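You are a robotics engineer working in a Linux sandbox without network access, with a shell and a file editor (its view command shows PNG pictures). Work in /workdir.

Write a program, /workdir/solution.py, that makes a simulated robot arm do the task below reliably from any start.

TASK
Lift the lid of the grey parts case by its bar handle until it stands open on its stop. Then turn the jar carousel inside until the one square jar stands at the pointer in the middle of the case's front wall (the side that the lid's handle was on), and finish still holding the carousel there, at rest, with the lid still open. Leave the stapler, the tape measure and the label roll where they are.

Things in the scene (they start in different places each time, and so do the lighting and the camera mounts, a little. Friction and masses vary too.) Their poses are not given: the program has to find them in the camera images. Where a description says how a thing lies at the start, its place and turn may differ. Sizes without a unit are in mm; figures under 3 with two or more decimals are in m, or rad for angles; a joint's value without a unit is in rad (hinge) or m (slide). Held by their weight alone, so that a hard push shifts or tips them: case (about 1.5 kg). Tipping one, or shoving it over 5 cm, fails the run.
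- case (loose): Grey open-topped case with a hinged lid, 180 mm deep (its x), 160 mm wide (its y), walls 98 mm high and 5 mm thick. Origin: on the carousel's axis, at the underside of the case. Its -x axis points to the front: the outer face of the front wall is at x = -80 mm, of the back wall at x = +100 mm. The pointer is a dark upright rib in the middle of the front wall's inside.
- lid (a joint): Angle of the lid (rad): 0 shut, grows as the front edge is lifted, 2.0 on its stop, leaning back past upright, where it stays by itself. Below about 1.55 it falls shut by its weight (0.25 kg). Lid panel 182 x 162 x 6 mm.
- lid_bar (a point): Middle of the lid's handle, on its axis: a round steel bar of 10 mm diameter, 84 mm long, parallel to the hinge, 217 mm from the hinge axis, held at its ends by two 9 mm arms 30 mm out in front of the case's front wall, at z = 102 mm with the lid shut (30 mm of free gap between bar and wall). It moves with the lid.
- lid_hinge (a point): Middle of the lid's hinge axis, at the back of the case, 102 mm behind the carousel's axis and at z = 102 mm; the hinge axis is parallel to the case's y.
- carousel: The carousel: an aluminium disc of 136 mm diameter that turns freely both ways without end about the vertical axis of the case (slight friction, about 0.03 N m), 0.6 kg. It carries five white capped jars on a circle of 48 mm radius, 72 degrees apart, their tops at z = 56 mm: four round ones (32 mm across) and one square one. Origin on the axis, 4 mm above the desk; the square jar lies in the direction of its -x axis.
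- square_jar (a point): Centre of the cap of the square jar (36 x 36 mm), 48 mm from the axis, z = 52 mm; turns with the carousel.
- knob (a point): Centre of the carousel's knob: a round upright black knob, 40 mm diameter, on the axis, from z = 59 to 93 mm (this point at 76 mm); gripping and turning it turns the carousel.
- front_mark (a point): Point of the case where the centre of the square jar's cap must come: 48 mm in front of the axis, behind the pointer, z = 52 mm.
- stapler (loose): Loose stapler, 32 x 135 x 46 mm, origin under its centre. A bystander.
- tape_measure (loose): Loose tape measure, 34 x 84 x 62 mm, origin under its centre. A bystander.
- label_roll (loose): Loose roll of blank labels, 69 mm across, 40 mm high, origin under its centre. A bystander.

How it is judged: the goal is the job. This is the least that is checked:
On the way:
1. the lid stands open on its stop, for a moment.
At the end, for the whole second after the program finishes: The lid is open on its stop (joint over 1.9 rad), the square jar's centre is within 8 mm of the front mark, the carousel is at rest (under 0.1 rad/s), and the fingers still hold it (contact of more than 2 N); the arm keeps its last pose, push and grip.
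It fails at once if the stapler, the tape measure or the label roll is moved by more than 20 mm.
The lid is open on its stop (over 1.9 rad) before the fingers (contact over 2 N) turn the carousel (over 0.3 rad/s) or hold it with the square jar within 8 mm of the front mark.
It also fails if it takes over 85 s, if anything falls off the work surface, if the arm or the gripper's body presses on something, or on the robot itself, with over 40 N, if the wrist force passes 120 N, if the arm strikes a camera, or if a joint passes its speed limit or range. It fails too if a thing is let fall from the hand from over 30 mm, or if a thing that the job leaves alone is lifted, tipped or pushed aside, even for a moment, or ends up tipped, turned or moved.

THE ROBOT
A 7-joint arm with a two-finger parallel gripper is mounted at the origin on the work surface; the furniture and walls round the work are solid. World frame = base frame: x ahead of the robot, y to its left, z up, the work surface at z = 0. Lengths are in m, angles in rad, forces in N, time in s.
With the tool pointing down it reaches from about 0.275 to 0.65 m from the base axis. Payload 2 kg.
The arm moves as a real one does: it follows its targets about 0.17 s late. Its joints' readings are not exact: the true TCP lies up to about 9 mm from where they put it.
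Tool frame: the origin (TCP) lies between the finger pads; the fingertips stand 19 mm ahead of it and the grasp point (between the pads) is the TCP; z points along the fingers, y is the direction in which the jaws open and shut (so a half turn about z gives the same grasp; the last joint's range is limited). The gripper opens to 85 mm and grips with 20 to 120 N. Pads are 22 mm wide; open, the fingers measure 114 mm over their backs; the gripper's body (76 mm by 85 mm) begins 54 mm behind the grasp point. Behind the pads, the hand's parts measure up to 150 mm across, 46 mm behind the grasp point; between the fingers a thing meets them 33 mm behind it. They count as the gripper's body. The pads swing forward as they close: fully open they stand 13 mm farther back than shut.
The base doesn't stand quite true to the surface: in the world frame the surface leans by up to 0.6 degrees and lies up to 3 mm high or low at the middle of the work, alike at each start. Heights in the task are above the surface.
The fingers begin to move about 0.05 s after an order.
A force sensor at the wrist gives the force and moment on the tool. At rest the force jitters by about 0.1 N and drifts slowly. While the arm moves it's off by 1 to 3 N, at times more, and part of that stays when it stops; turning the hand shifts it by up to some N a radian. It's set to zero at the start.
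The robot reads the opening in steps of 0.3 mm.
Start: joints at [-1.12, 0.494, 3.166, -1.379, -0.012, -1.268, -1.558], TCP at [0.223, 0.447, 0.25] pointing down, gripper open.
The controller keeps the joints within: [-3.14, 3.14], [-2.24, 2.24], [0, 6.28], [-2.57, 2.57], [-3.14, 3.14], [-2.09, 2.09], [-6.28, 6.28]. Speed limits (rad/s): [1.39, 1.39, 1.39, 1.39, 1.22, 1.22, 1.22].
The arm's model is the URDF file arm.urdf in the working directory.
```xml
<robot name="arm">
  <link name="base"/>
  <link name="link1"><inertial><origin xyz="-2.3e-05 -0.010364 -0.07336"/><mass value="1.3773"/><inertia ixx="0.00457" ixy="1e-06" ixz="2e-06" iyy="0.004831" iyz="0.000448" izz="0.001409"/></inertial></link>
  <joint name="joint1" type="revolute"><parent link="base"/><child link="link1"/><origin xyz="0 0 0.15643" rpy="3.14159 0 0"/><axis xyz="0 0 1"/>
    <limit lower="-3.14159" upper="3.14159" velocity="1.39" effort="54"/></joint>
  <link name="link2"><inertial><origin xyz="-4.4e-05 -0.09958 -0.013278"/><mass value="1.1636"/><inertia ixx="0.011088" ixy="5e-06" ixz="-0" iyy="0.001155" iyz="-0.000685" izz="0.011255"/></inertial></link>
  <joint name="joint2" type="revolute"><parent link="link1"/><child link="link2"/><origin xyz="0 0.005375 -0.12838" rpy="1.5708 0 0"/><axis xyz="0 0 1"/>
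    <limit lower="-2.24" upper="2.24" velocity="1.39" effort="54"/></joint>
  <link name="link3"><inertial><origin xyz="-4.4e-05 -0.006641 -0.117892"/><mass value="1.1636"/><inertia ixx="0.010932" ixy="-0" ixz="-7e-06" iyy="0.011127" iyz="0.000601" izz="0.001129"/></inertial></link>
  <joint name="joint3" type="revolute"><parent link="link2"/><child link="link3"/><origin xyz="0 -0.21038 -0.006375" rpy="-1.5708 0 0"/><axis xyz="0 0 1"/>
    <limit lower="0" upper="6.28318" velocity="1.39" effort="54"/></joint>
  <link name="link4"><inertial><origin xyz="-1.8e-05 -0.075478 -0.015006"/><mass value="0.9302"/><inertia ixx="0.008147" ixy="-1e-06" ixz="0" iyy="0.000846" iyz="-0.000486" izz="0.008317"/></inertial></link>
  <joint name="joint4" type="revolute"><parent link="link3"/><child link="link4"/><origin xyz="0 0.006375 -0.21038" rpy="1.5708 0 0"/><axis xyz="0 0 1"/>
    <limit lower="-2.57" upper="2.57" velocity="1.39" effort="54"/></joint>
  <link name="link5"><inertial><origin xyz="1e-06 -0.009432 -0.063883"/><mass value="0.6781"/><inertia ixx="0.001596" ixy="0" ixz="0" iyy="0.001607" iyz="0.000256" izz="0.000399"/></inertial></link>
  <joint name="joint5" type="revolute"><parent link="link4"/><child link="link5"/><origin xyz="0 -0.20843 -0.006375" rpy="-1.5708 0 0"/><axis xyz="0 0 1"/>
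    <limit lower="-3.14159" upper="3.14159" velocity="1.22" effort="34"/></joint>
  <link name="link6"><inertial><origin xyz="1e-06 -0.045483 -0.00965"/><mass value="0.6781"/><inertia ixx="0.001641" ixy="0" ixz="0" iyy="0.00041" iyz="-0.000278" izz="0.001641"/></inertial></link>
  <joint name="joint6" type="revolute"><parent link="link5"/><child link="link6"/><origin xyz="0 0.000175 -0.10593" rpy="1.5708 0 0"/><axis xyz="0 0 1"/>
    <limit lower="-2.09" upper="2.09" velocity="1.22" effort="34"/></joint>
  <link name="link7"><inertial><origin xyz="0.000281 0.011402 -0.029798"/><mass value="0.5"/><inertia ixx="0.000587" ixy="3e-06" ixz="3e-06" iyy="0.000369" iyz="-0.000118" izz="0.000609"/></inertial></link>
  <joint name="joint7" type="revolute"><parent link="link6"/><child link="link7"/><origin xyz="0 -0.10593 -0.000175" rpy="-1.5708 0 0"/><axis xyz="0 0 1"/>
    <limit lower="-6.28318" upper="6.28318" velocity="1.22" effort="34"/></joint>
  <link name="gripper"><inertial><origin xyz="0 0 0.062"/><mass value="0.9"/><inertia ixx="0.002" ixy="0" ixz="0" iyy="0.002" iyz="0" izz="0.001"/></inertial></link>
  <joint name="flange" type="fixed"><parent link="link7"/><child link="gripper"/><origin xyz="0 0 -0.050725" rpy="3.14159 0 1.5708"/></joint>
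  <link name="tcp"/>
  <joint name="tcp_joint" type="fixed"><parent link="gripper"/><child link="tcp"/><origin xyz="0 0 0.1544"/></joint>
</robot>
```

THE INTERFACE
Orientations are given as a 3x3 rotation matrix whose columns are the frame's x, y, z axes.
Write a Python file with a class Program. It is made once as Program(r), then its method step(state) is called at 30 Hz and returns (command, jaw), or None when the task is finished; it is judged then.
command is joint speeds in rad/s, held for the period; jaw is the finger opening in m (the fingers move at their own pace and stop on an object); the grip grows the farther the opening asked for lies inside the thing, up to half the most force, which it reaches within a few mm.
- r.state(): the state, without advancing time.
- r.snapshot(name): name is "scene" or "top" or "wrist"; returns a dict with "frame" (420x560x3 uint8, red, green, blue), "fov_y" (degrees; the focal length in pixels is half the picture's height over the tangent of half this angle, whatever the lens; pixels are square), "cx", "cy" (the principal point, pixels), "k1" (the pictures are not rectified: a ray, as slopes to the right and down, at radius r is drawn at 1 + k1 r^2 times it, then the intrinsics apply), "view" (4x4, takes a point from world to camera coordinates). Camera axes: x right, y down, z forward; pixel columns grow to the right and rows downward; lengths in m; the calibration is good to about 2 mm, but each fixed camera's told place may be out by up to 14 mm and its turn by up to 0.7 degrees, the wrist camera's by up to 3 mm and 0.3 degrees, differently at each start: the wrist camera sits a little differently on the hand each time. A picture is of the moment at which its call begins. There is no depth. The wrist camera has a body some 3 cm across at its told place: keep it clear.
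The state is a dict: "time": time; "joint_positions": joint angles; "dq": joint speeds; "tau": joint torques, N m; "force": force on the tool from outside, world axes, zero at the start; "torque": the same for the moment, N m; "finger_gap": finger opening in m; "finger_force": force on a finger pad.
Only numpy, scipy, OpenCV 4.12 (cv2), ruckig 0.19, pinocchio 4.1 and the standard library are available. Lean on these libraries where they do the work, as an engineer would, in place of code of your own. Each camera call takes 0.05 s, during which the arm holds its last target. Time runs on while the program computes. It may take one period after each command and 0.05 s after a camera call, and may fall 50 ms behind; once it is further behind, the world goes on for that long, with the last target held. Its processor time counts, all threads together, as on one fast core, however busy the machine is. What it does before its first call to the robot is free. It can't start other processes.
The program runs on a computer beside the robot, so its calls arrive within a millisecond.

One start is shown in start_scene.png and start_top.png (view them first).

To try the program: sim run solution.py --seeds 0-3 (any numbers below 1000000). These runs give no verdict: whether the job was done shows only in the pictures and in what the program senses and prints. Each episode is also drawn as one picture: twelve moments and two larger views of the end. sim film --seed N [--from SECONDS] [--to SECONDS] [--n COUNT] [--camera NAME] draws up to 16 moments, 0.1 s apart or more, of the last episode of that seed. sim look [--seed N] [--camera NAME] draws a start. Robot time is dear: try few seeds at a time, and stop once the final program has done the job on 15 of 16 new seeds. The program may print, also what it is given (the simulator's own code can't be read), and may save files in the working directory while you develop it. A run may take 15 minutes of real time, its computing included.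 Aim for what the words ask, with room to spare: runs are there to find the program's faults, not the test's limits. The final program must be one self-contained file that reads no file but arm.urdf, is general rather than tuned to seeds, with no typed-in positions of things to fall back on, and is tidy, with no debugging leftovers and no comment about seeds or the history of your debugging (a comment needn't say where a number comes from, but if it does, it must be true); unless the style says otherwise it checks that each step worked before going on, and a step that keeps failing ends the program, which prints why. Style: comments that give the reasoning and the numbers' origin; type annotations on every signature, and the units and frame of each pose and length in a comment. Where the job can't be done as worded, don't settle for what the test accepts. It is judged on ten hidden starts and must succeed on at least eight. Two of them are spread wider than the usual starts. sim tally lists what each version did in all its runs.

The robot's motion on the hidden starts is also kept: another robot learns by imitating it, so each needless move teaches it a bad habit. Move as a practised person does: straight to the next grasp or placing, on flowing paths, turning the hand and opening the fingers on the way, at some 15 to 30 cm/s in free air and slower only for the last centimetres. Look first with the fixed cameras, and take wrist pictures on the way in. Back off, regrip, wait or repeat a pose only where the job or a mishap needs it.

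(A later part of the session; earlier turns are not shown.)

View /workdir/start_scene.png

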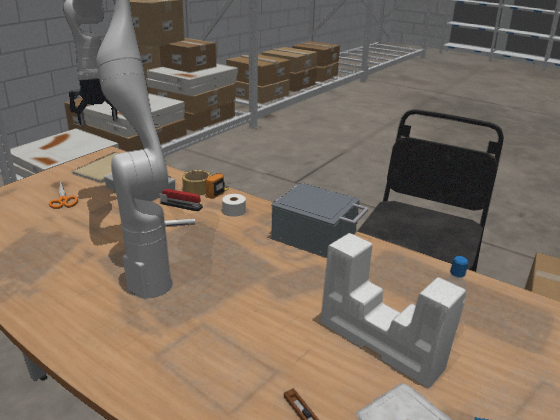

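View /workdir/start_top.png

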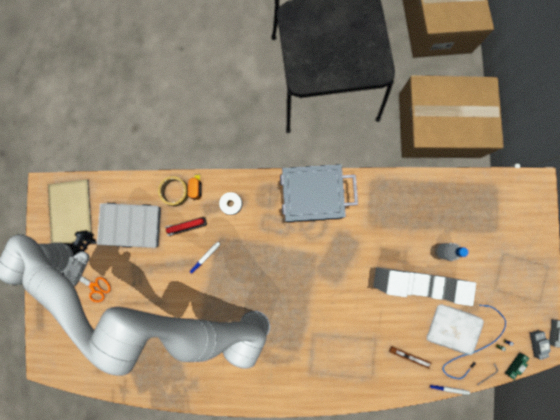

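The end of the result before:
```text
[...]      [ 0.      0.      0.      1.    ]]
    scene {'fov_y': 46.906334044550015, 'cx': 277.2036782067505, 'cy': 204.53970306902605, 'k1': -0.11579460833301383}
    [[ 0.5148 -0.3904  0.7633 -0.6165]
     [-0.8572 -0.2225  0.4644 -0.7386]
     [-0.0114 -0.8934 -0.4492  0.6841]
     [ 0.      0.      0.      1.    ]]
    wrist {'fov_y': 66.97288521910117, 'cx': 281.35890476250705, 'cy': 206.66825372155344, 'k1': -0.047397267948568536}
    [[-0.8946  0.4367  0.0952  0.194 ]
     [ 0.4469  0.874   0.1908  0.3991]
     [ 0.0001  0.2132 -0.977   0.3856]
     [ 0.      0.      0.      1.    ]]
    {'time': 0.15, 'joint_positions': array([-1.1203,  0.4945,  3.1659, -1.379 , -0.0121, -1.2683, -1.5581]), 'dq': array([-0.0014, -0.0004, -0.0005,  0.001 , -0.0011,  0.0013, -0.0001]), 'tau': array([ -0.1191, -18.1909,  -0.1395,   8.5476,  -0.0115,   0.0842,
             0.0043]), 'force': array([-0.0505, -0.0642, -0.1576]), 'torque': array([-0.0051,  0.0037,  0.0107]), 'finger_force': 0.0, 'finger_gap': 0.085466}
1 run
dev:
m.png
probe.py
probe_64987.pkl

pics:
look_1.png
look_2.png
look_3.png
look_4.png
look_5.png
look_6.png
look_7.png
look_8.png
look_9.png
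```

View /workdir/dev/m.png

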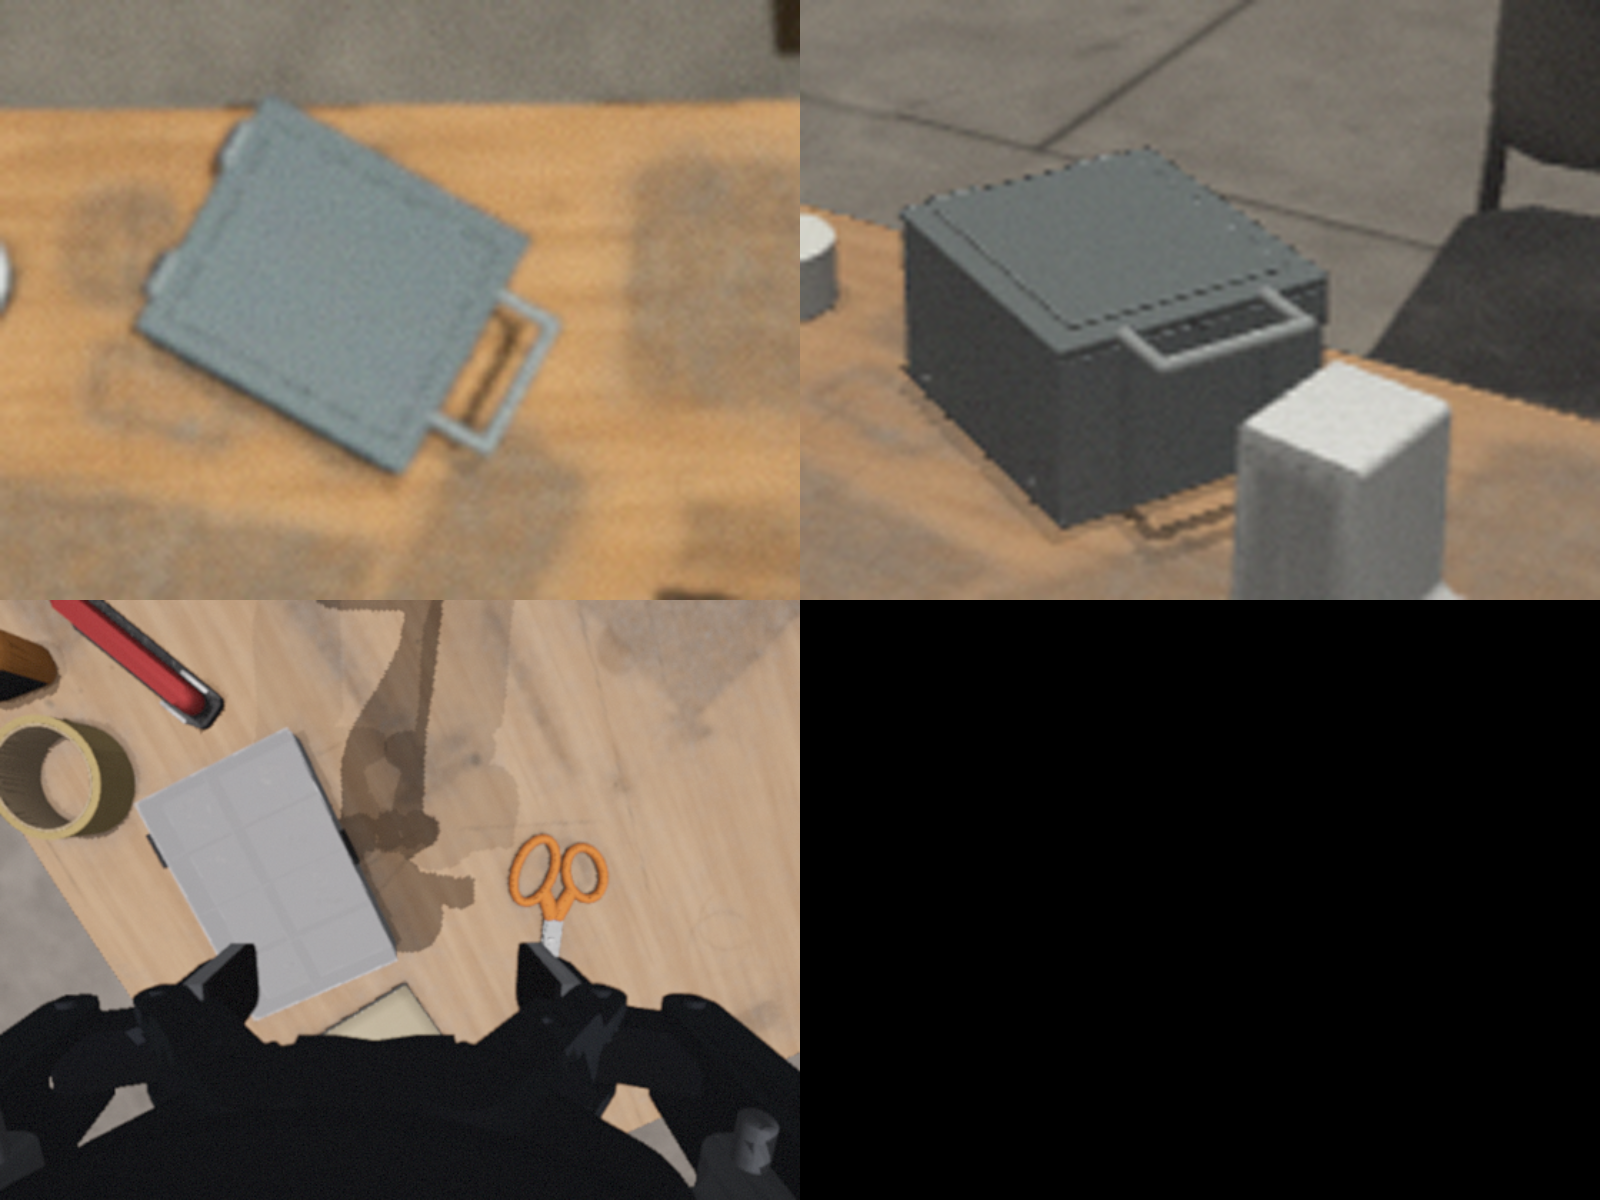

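```bash
cd /workdir; cat > dev/base.py <<'E'
from __future__ import annotations
import cv2, numpy as np, pinocchio as pin
from scipy.spatial.transform import Rotation
DT=1/30
class Picture:
    def __init__(self, shot):
        self.rgb=shot["frame"].astype(np.float32); self.view=np.array(shot["view"])
        self.focal=0.5*self.rgb.shape[0]/np.tan(np.radians(shot["fov_y"])/2)
        self.centre=np.array([shot["cx"],shot["cy"]]); self.k1=shot["k1"]
    def project(self,p):
        c=p@self.view[:3,:3].T+self.view[:3,3]; s=c[...,:2]/c[...,2:]
        return self.centre+self.focal*s*(1+self.k1*(s*s).sum(-1,keepdims=True))
class Arm:
    def __init__(s):
        s.model=pin.buildModelFromUrdf("arm.urdf"); s.data=s.model.createData(); s.tcp=s.model.getFrameId("tcp")
    def pose(s,q):
        pin.framesForwardKinematics(s.model,s.data,q); return s.data.oMf[s.tcp].homogeneous.copy()
    def solve(s,q,T):
        q=q.copy()
        for _ in range(3):
            P=s.pose(q); e=np.r_[T[:3,3]-P[:3,3],pin.log3(T[:3,:3]@P[:3,:3].T)]
            J=pin.computeFrameJacobian(s.model,s.data,q,s.tcp,pin.LOCAL_WORLD_ALIGNED)
            q+=J.T@np.linalg.solve(J@J.T+1e-6*np.eye(6),e)
        return q
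def seg(a,b,n):
    a,b=np.array(a,float),np.array(b,float); t=(np.arange(n)+.5)/n
    return a+t[:,None]*(b-a), np.tile((b-a)/np.linalg.norm(b-a),(n,1))
def find(pic):
    cell=.003; ax=np.arange(-.85,.85,cell)
    X,Y=np.meshgrid(ax,ax,indexing='ij')
    uv=pic.project(np.stack([X,Y,X*0+.104],-1)).astype(np.float32)
    o=cv2.remap(pic.rgb,uv,None,cv2.INTER_LINEAR,borderMode=cv2.BORDER_REPLICATE)
    o=cv2.GaussianBlur(o,(0,0),.8)
    gx=cv2.Sobel(o,-1,0,1)/8; gy=cv2.Sobel(o,-1,1,0)/8
    grey=(o[...,0]-o[...,2]<.2*o.mean(-1))&(np.sqrt((gx**2+gy**2).sum(-1))<12)&(uv[...,0]>0)&(uv[...,0]<560)&(uv[...,1]>0)&(uv[...,1]<420)
    ok=(cv2.blur(grey.astype(np.float32),(31,31))>.9)&(np.hypot(X,Y)<.68)&(np.hypot(X,Y)>.25)
    ok[::2]=0; ok[:,::2]=0
    c=np.flatnonzero(ok)
    S=[seg((-.091,-.081),(.091,-.081),10),seg((-.091,.081),(.091,.081),10),seg((-.091,-.081),(-.091,.081),10),seg((.091,-.081),(.091,.081),10),seg((-.120,-.033),(-.120,.033),5),seg((-.130,-.04),(-.130,.04),5)]
    P=np.vstack([s[0] for s in S]);T=np.vstack([s[1] for s in S])
    xx=(gx*gx).sum(-1).ravel();xy=(gx*gy).sum(-1).ravel();yy=(gy*gy).sum(-1).ravel()
    yaws=np.radians(np.arange(0,360,4)); sc=[]
    for a in yaws:
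        R=np.array([[np.cos(a),-np.sin(a)],[np.sin(a),np.cos(a)]]); d=np.round(P@R.T/cell).astype(int); t=(T@R.T).astype(np.float32)
        i=c[:,None]+d[:,0]*len(ax)+d[:,1]
        al=xx[i]*t[:,0]**2+2*xy[i]*t[:,0]*t[:,1]+yy[i]*t[:,1]**2; tot=xx[i]+yy[i]
        sc.append(((tot-2*al)/(tot+36)).mean(1))
    sc=np.array(sc); a,k=np.unravel_index(sc.argmax(),sc.shape)
    p=np.array([X.ravel()[c[k]],Y.ravel()[c[k]]])
    far=np.hypot(X.ravel()[c]-p[0],Y.ravel()[c]-p[1])>.05
    oth=np.abs((yaws-yaws[a]+np.pi)%(2*np.pi)-np.pi)>.7
    return p-.01*np.array([np.cos(yaws[a]),np.sin(yaws[a])]),yaws[a],(len(c),sc.max(),sc[:,far].max(),sc[oth][:,~far].max())
E
cat > dev/t.py <<'E'
import sys;sys.path.insert(0,'dev')
from base import *
import pickle,glob,time
np.set_printoptions(precision=4,suppress=True)
d=pickle.load(open(glob.glob('dev/probe_*.pkl')[0],'rb'))
T=Arm().pose(d['state']['joint_positions']);print(T);print(np.linalg.inv(T)@np.linalg.inv(d['wrist']['view']))
t=time.time();print(find(Picture(d['top'])),time.time()-t)
for i in range(1,9):
    s=dict(d['top']);s['frame']=cv2.imread(f'pics/look_{i}.png')[:,:,::-1];print(find(Picture(s)))
E
python dev/t.py
```

```text
[[ 0.4464  0.8948 -0.      0.2232]
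 [ 0.8948 -0.4464 -0.0001  0.4474]
 [-0.0001 -0.     -1.      0.2503]
 [ 0.      0.      0.      1.    ]]
[[ 0.0005  0.977   0.2133 -0.0563]
 [-1.      0.0005  0.     -0.0046]
 [-0.0001 -0.2133  0.977  -0.1353]
 [ 0.      0.      0.      1.    ]]
(array([ 0.384 , -0.1837]), np.float64(1.0471975511965976), (2478, np.float32(0.80059385), np.float32(0.5998009), np.float32(0.60910743))) 0.17275786399841309
(array([ 0.3926, -0.2267]), np.float64(1.3264502315156905), (3162, np.float32(0.7057636), np.float32(0.63097286), np.float32(0.50993043)))
(array([ 0.4053, -0.1668]), np.float64(1.3962634015954636), (438, np.float32(0.73336756), np.float32(0.61215234), np.float32(0.58779454)))
(array([ 0.4053, -0.2088]), np.float64(1.3962634015954636), (2887, np.float32(0.6696099), np.float32(0.586003), np.float32(0.5133469)))
(array([ 0.3993, -0.1548]), np.float64(1.3962634015954636), (2763, np.float32(0.79885215), np.float32(0.6457102), np.float32(0.607733)))
(array([ 0.3866, -0.1787]), np.float64(1.3264502315156905), (3389, np.float32(0.7527582), np.float32(0.619379), np.float32(0.53379804)))
(array([ 0.3827, -0.257 ]), np.float64(1.53588974175501), (2837, np.float32(0.78089315), np.float32(0.55812216), np.float32(0.59685016)))
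(array([ 0.4   , -0.2209]), np.float64(1.4660765716752369), (2646, np.float32(0.7376362), np.float32(0.5564277), np.float32(0.56492037)))
(array([ 0.384 , -0.1837]), np.float64(1.0471975511965976), (2478, np.float32(0.80059385), np.float32(0.5998009), np.float32(0.60910743)))
```

```bash
cd /workdir; cat dev/base.py > dev/probe2.py; cat >> dev/probe2.py <<'E'
import pickle, ruckig
from scipy.interpolate import BPoly
def down(p,h):
    T=np.eye(4);c,s=np.cos(h),np.sin(h);T[:3,:3]=[[c,s,0],[s,-c,0],[0,0,-1]];T[:3,3]=p;return T
class Program:
    def __init__(s,r):
        s.arm=Arm();s.r=r;s.g=s.run();s.log=[];s.shots=[]
    def step(s,st):
        s.st=st;return next(s.g,None)
    def snap(s,n):
        st=s.r.state();x=s.r.snapshot(n);s.shots.append((n,x,st));return Picture(x)
    def run(s):
        p,yaw,_=find(s.snap('top'));s.snap('wrist')
        q=s.st['joint_positions'].copy();T=s.arm.pose(q);h0=np.arctan2(T[1,0],T[0,0]);h1=yaw-np.pi/2
        bar=np.r_[p-.115*np.array([np.cos(yaw),np.sin(yaw)]),.102]
        B=BPoly(np.array([T[:3,3],[.36,.15,.27],bar+[0,0,.2],bar+[0,0,.14],bar+[0,0,.05]])[:,None],[0,1])
        u=np.linspace(0,1,300);L=np.r_[0,np.cumsum(np.linalg.norm(np.diff(B(u),axis=0),axis=1))]
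        i=ruckig.InputParameter(1);i.current_position=[0];i.target_position=[L[-1]];i.max_velocity=[.28];i.max_acceleration=[.6];i.min_acceleration=[-.25];i.max_jerk=[3]
        tr=ruckig.Trajectory(1);ruckig.Ruckig(1).calculate(i,tr)
        marks=[.30,.2,.1,.03]
        for t in np.arange(DT,tr.duration+.7,DT):
            d=tr.at_time(min(t,tr.duration))[0][0];f=min(1,d/L[-1]/.8);f=f*f*(3-2*f)
            qn=s.arm.solve(q,down(B(np.interp(d,L,u)),h0+f*(h1-h0)))
            if marks and L[-1]-d<marks[0]: marks.pop(0);s.snap('wrist')
            s.log.append((s.st,q));v=(qn-q)/DT;q=qn
            yield v,.028
        s.snap('wrist')
        pickle.dump((s.log,s.shots,p,yaw),open('dev/p2_%d.pkl'%(int(s.shots[0][1]['frame'].sum())%100000),'wb'))
E
sim run dev/probe2.py --seeds 2-3
cat > dev/t.py <<'E'
import sys;sys.path.insert(0,'dev')
from base import *
import pickle,glob,time
np.set_printoptions(precision=4,suppress=True,linewidth=200)
A=Arm();rows=[]
for f in sorted(glob.glob('dev/p2_*.pkl')):
    log,shots,p,yaw=pickle.load(open(f,'rb'))
    for n,x,st in shots[1:]:
        M=np.linalg.inv(A.pose(st['joint_positions']))@np.linalg.inv(x['view']);print(st['time'],M[:3,3],M[:3,2],x['fov_y'],x['cx'],x['cy'],x['k1'])
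    I=[x['frame'] for n,x,st in shots[1:]];rows+=[np.hstack(I[:3]),np.hstack(I[3:])]
for st,q in log[::3]: print(round(st['time'],3),A.pose(q)[:3,3],A.pose(st['joint_positions'])[:3,3]-A.pose(q)[:3,3],st['dq'][0].round(3),st['force'].round(1),st['finger_gap'])
cv2.imwrite('dev/m.png',np.vstack(rows)[:,:,::-1])
E
python dev/t.py
```

View /workdir/dev/m.png

```text
seed 2: ran (6.37 s, 0.12 s of it while the program computed)
  peaks (forces smoothed over 0.04 s; joint_speed as a share of its limit): {'wrist_N': 1.31, 'joint_speed': 0.5}
seed 3: ran (6.27 s, 0.15 s of it while the program computed)
  peaks (forces smoothed over 0.04 s; joint_speed as a share of its limit): {'wrist_N': 1.31, 'joint_speed': 0.57}
seed 2 drawn, picture: /workdir/pics/film_3_2.png
seed 3 drawn, picture: /workdir/pics/film_3_3.png
2 run
0.175 [-0.0563 -0.0046 -0.1353] [0.2133 0.     0.977 ] 66.97288521910117 281.35890476250705 206.66825372155344 -0.047397267948568536
2.4583 [-0.0563 -0.0046 -0.1353] [0.2133 0.     0.977 ] 66.97288521910117 281.35890476250705 206.66825372155344 -0.047397267948568536
2.875 [-0.0563 -0.0046 -0.1353] [0.2133 0.     0.977 ] 66.97288521910117 281.35890476250705 206.66825372155344 -0.047397267948568536
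3.2917 [-0.0563 -0.0046 -0.1353] [0.2133 0.     0.977 ] 66.97288521910117 281.35890476250705 206.66825372155344 -0.047397267948568536
3.7417 [-0.0563 -0.0046 -0.1353] [0.2133 0.     0.977 ] 66.97288521910117 281.35890476250705 206.66825372155344 -0.047397267948568536
5.025 [-0.0563 -0.0046 -0.1353] [0.2133 0.     0.977 ] 66.97288521910117 281.35890476250705 206.66825372155344 -0.047397267948568536
0.2 [-0.0563 -0.0046 -0.1353] [0.2133 0.     0.977 ] 66.97288521910117 281.35890476250705 206.66825372155344 -0.047397267948568536
2.3167 [-0.0563 -0.0046 -0.1353] [0.2133 0.     0.977 ] 66.97288521910117 281.35890476250705 206.66825372155344 -0.047397267948568536
2.7333 [-0.0563 -0.0046 -0.1353] [0.2133 0.     0.977 ] 66.97288521910117 281.35890476250705 206.66825372155344 -0.047397267948568536
3.15 [-0.0563 -0.0046 -0.1353] [0.2133 0.     0.977 ] 66.97288521910117 281.35890476250705 206.66825372155344 -0.047397267948568536
3.6333 [-0.0563 -0.0046 -0.1353] [0.2133 0.     0.977 ] 66.97288521910117 281.35890476250705 206.66825372155344 -0.047397267948568536
4.9167 [-0.0563 -0.0046 -0.1353] [0.2133 0.     0.977 ] 66.97288521910117 281.35890476250705 206.66825372155344 -0.047397267948568536
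0.0 [0.2232 0.4474 0.2503] [0. 0. 0.] 0.0 [0. 0. 0.] 0.085466
0.35 [0.2234 0.4469 0.2503] [-0.0002  0.0004 -0.    ] 0.0 [-0.  0.  0.] 0.079806
0.45 [0.2249 0.4438 0.2505] [-0.0015  0.0033 -0.0002] 0.015 [-0.3  0.2 -0.2] 0.066222
0.55 [0.2286 0.4356 0.2511] [-0.0044  0.0094 -0.0007] 0.055 [0.1 0.8 0.5] 0.051505999999999996
0.65 [0.2345 0.4218 0.252 ] [-0.0079  0.0175 -0.0013] 0.129 [-0.1  1.1  0.1] 0.036224
0.75 [0.2426 0.4025 0.2533] [-0.0112  0.0262 -0.0019] 0.208 [-0.4  0.9  0.3] 0.028017
0.85 [0.252  0.3785 0.2549] [-0.0137  0.0342 -0.0024] 0.284 [-0.1  4.2 -1.2] 0.028017
0.95 [0.2617 0.3524 0.2566] [-0.0146  0.0392 -0.0027] 0.343 [ 0.   0.8 -0.7] 0.028017
1.05 [0.2709 0.326  0.2584] [-0.0142  0.0412 -0.0027] 0.367 [-0.4  1.4 -2.7] 0.028017
1.15 [0.2795 0.2995 0.2601] [-0.0134  0.0419 -0.0026] 0.374 [-0.7  0.8 -0.7] 0.028017
1.25 [0.2878 0.2728 0.2617] [-0.0125  0.0422 -0.0025] 0.374 [-0.5 -0.6  1.1] 0.028017
1.35 [0.2956 0.2459 0.2633] [-0.0118  0.0424 -0.0024] 0.375 [-0.6 -1.   2.3] 0.028017
1.45 [0.3031 0.219  0.2648] [-0.0111  0.0426 -0.0023] 0.381 [ 2.5 -0.8  0.5] 0.028017
1.55 [0.3102 0.1919 0.2663] [-0.0105  0.0428 -0.0022] 0.387 [ 0.8 -2.6 -0.8] 0.028017
1.65 [0.317  0.1648 0.2676] [-0.01    0.0429 -0.002 ] 0.401 [-1.8 -0.   1.1] 0.028017
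1.75 [0.3234 0.1376 0.2688] [-0.0094  0.0431 -0.0018] 0.412 [ 1.3 -1.5  1.4] 0.028017
1.85 [0.3295 0.1103 0.2698] [-0.009   0.0432 -0.0016] 0.424 [-0.5 -2.8  0.3] 0.028017
1.95 [0.3354 0.0829 0.2706] [-0.0085  0.0434 -0.0014] 0.439 [ 1.3 -3.3 -0. ] 0.028017
2.05 [0.3409 0.0555 0.2712] [-0.008   0.0436 -0.001 ] 0.454 [-2.3  0.4 -0.1] 0.028017
2.15 [0.3462 0.028  0.2715] [-0.0076  0.0437 -0.0006] 0.468 [-1.4  0.3  1. ] 0.028017
2.25 [0.3512 0.0004 0.2715] [-0.0072  0.0439 -0.0003] 0.484 [1.4 0.3 1. ] 0.028017
2.4 [ 0.356  -0.0272  0.2711] [-0.0045  0.0312  0.0003] 0.415 [ 0.1 -3.   3.2] 0.028017
2.5 [ 0.3605 -0.0548  0.2702] [-0.0057  0.0382  0.001 ] 0.419 [-0.6 -1.2 -0.4] 0.028017
2.6 [ 0.3648 -0.0824  0.2688] [-0.0059  0.0425  0.0019] 0.51 [ 0.1  0.3 -2.1] 0.028017
2.7 [ 0.3688 -0.11    0.2665] [-0.0056  0.0439  0.0031] 0.571 [ 1.4  0.6 -2.2] 0.028017
2.85 [ 0.3725 -0.1376  0.2631] [-0.0039  0.0333  0.0038] 0.457 [ 1.4 -1.3 -0. ] 0.028017
2.95 [ 0.376  -0.1649  0.2581] [-0.0046  0.0398  0.0064] 0.546 [-1.  -0.5 -1. ] 0.028017
3.05 [ 0.379  -0.1906  0.2513] [-0.0041  0.0412  0.0095] 0.632 [-0.7 -1.7 -0.2] 0.028017
3.15 [ 0.3814 -0.2131  0.2421] [-0.0033  0.0381  0.013 ] 0.633 [-1.4  0.4 -0.1] 0.028017
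3.3 [ 0.3832 -0.2313  0.2302] [-0.0022  0.0253  0.0145] 0.414 [ 0.6 -0.8 -0. ] 0.028017
3.4 [ 0.3843 -0.2441  0.2158] [-0.0017  0.0223  0.0201] 0.408 [-0.8 -0.9 -0.2] 0.028017
3.5 [ 0.3849 -0.2513  0.2006] [-0.0009  0.0153  0.0231] 0.337 [-0.8 -1.5  0.5] 0.028017
3.6 [ 0.3852 -0.2545  0.1865] [-0.0004  0.0084  0.0228] 0.237 [-0.9 -0.8  0.7] 0.028017
3.75 [ 0.3853 -0.2557  0.1747] [-0.0003  0.0025  0.0148] 0.098 [-0.4 -0.4 -0.2] 0.028017
3.85 [ 0.3853 -0.256   0.1653] [-0.0002  0.0011  0.0147] 0.069 [-0.4 -1.1 -0.1] 0.028017
3.95 [ 0.3853 -0.2561  0.1584] [-0.0001  0.0004  0.0124] 0.049 [ 0.4 -0.4  0.1] 0.028017
4.05 [ 0.3853 -0.2561  0.154 ] [-0.0001  0.0002  0.0088] 0.04 [-0.2 -0.9  0.2] 0.028017
4.15 [ 0.3853 -0.2561  0.1522] [-0.0001  0.0001  0.005 ] 0.025 [ 0.6 -0.6 -1. ] 0.028017
4.25 [ 0.3853 -0.2561  0.152 ] [-0.0001  0.0001  0.0018] 0.009 [ 0.1 -0.6 -0.4] 0.028017
4.35 [ 0.3853 -0.2561  0.152 ] [-0.0001  0.      0.0005] 0.003 [-0.3 -0.7 -0.5] 0.028017
4.45 [ 0.3853 -0.2561  0.152 ] [-0.0001  0.      0.0001] 0.0 [-0.3 -0.6  0.1] 0.028017
4.55 [ 0.3853 -0.2561  0.152 ] [-0.  0. -0.] -0.001 [-0.2 -0.4  0.1] 0.028017
4.65 [ 0.3853 -0.2561  0.152 ] [-0.  0. -0.] -0.001 [-0.2 -0.5  0.1] 0.028017
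4.75 [ 0.3853 -0.2561  0.152 ] [-0.  0. -0.] 0.0 [-0.1 -0.6  0.1] 0.028017
4.85 [ 0.3853 -0.2561  0.152 ] [-0. -0. -0.] -0.001 [-0.4 -0.4 -0.1] 0.028017
```

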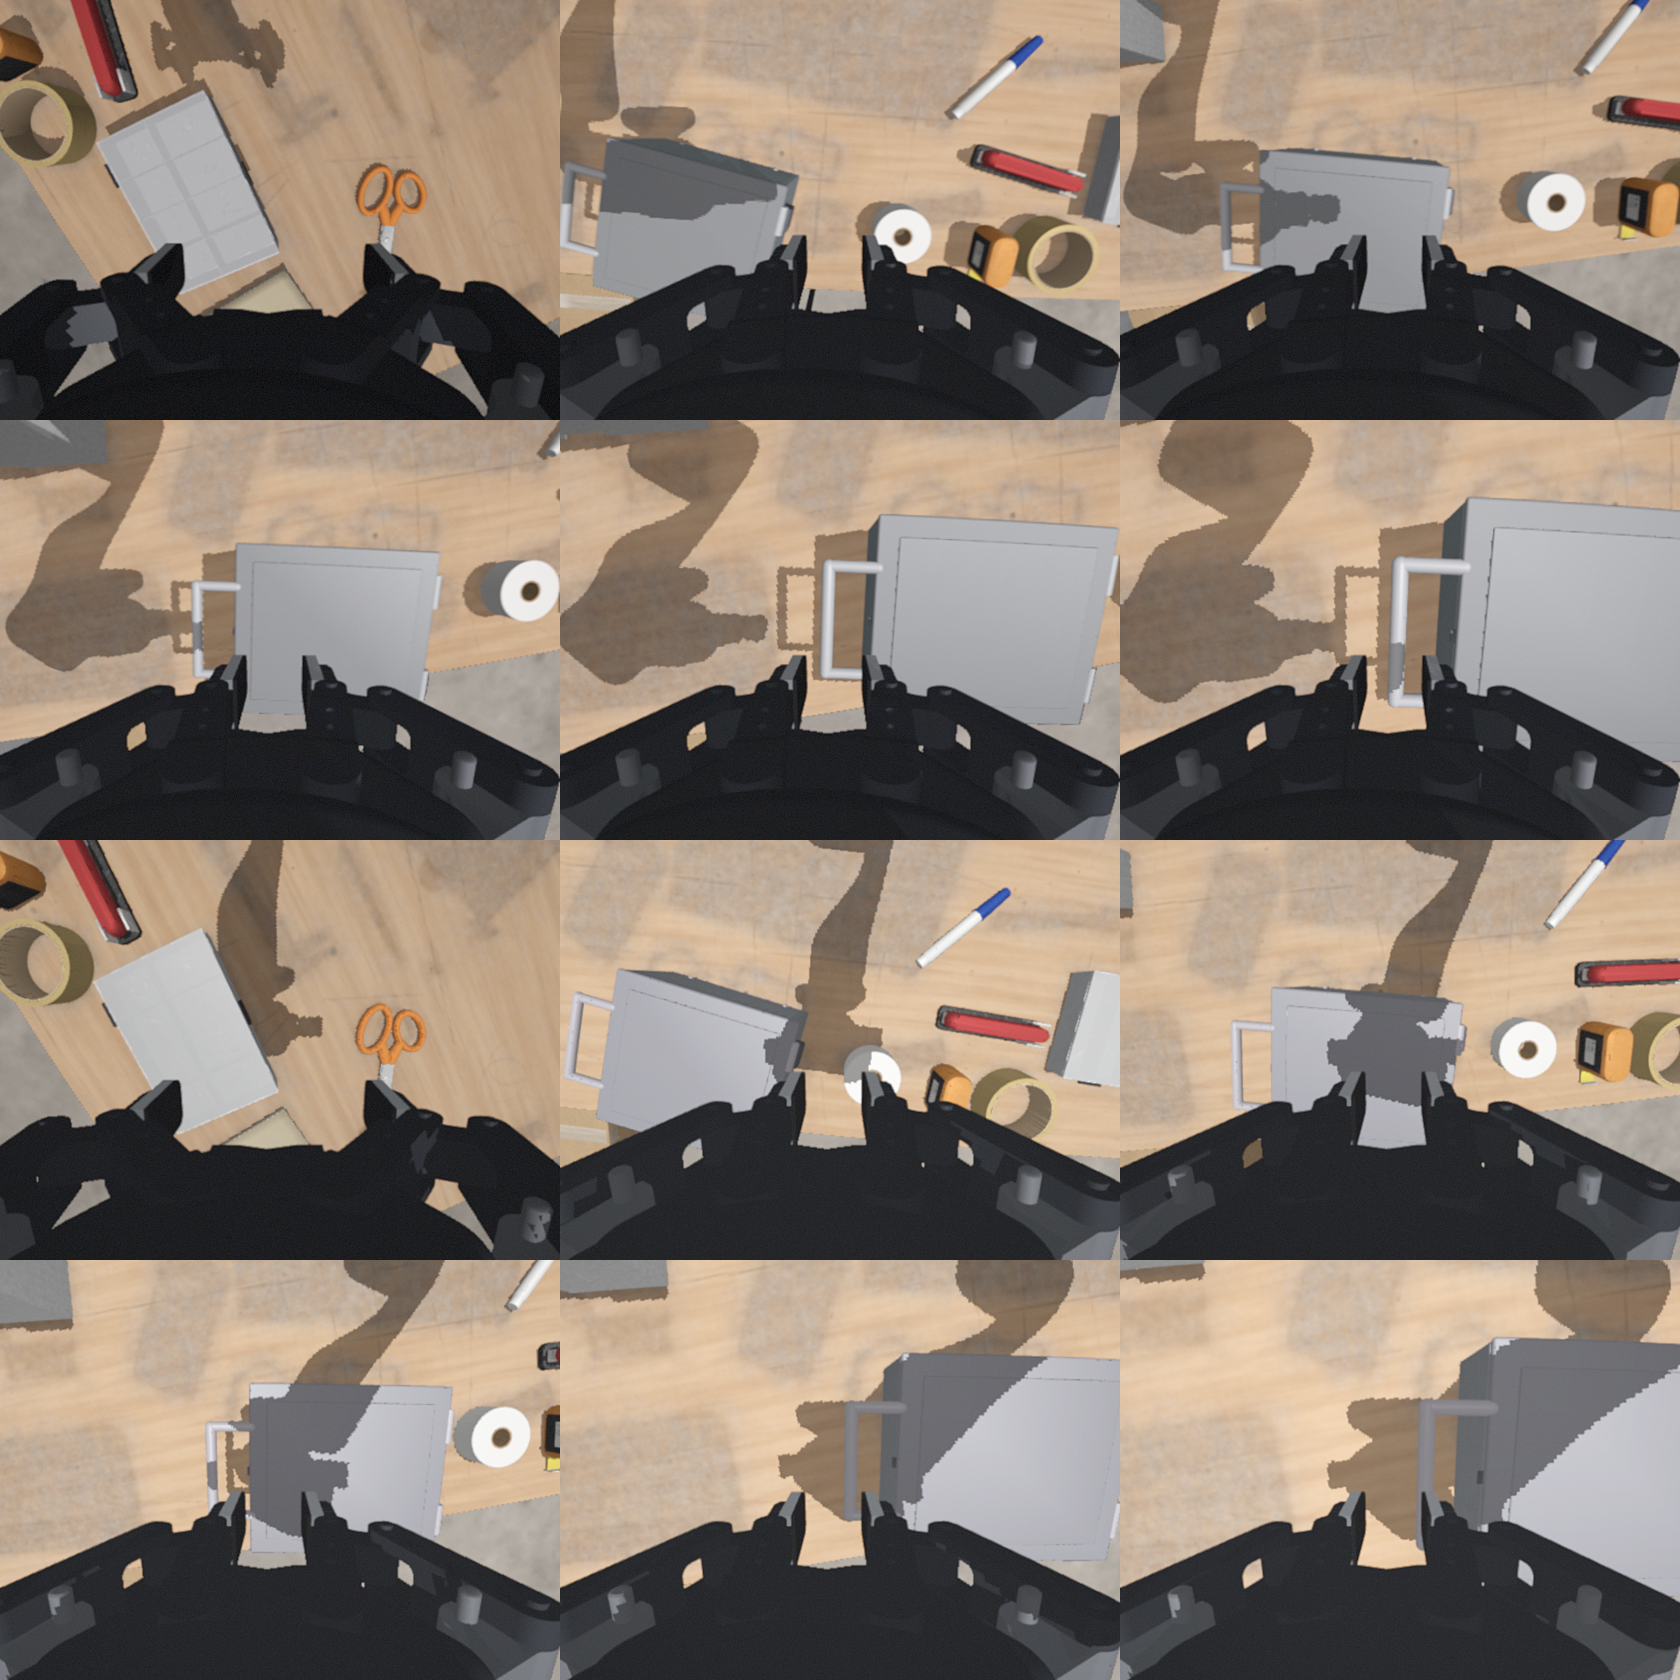

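```bash
cd /workdir; cat > dev/t.py <<'E'
import sys;sys.path.insert(0,'dev')
from base import *
import pickle,glob,time
A=Arm();rows=[]
S=[pickle.load(open(f,'rb'))[1][1][1:] for f in sorted(glob.glob('dev/p2_*.pkl'))]
d=pickle.load(open(glob.glob('dev/probe_*.pkl')[0],'rb'));S.append((d['wrist'],d['state']))
for x,st in S:
    P=Picture(x);T=A.pose(st['joint_positions']);g=st['finger_gap']/2
    I=cv2.resize(x['frame'][225:325,130:420],None,fx=6,fy=6,interpolation=cv2.INTER_NEAREST)
    for s in(-1,1):
      for p in [(-.011,s*g,.006),(.011,s*g,.006),(-.011,s*(g+.007),.006)]:
        u=(P.project(T[:3,:3]@p+T[:3,3])-[130,225]+.5)*6;cv2.circle(I,tuple(u.astype(int)),3,(255,0,0),-1)
    rows.append(I)
cv2.imwrite('dev/m.png',np.vstack(rows)[:,:,::-1])
rows=[]
for f in sorted(glob.glob('dev/p2_*.pkl')):
    sh=pickle.load(open(f,'rb'))[1];r=[]
    for k in (0,4,5):
        I=cv2.GaussianBlur(sh[k][1]['frame'].astype(np.float32),(0,0),.7);r.append(np.clip(((I[...,0]-I[...,2])/(I.sum(-1)+15)+.05)*1000,0,255))
    rows.append(np.hstack(r))
cv2.imwrite('dev/m2.png',np.vstack(rows).astype(np.uint8))
E
python dev/t.py
```

View /workdir/dev/m.png

View /workdir/dev/m2.png

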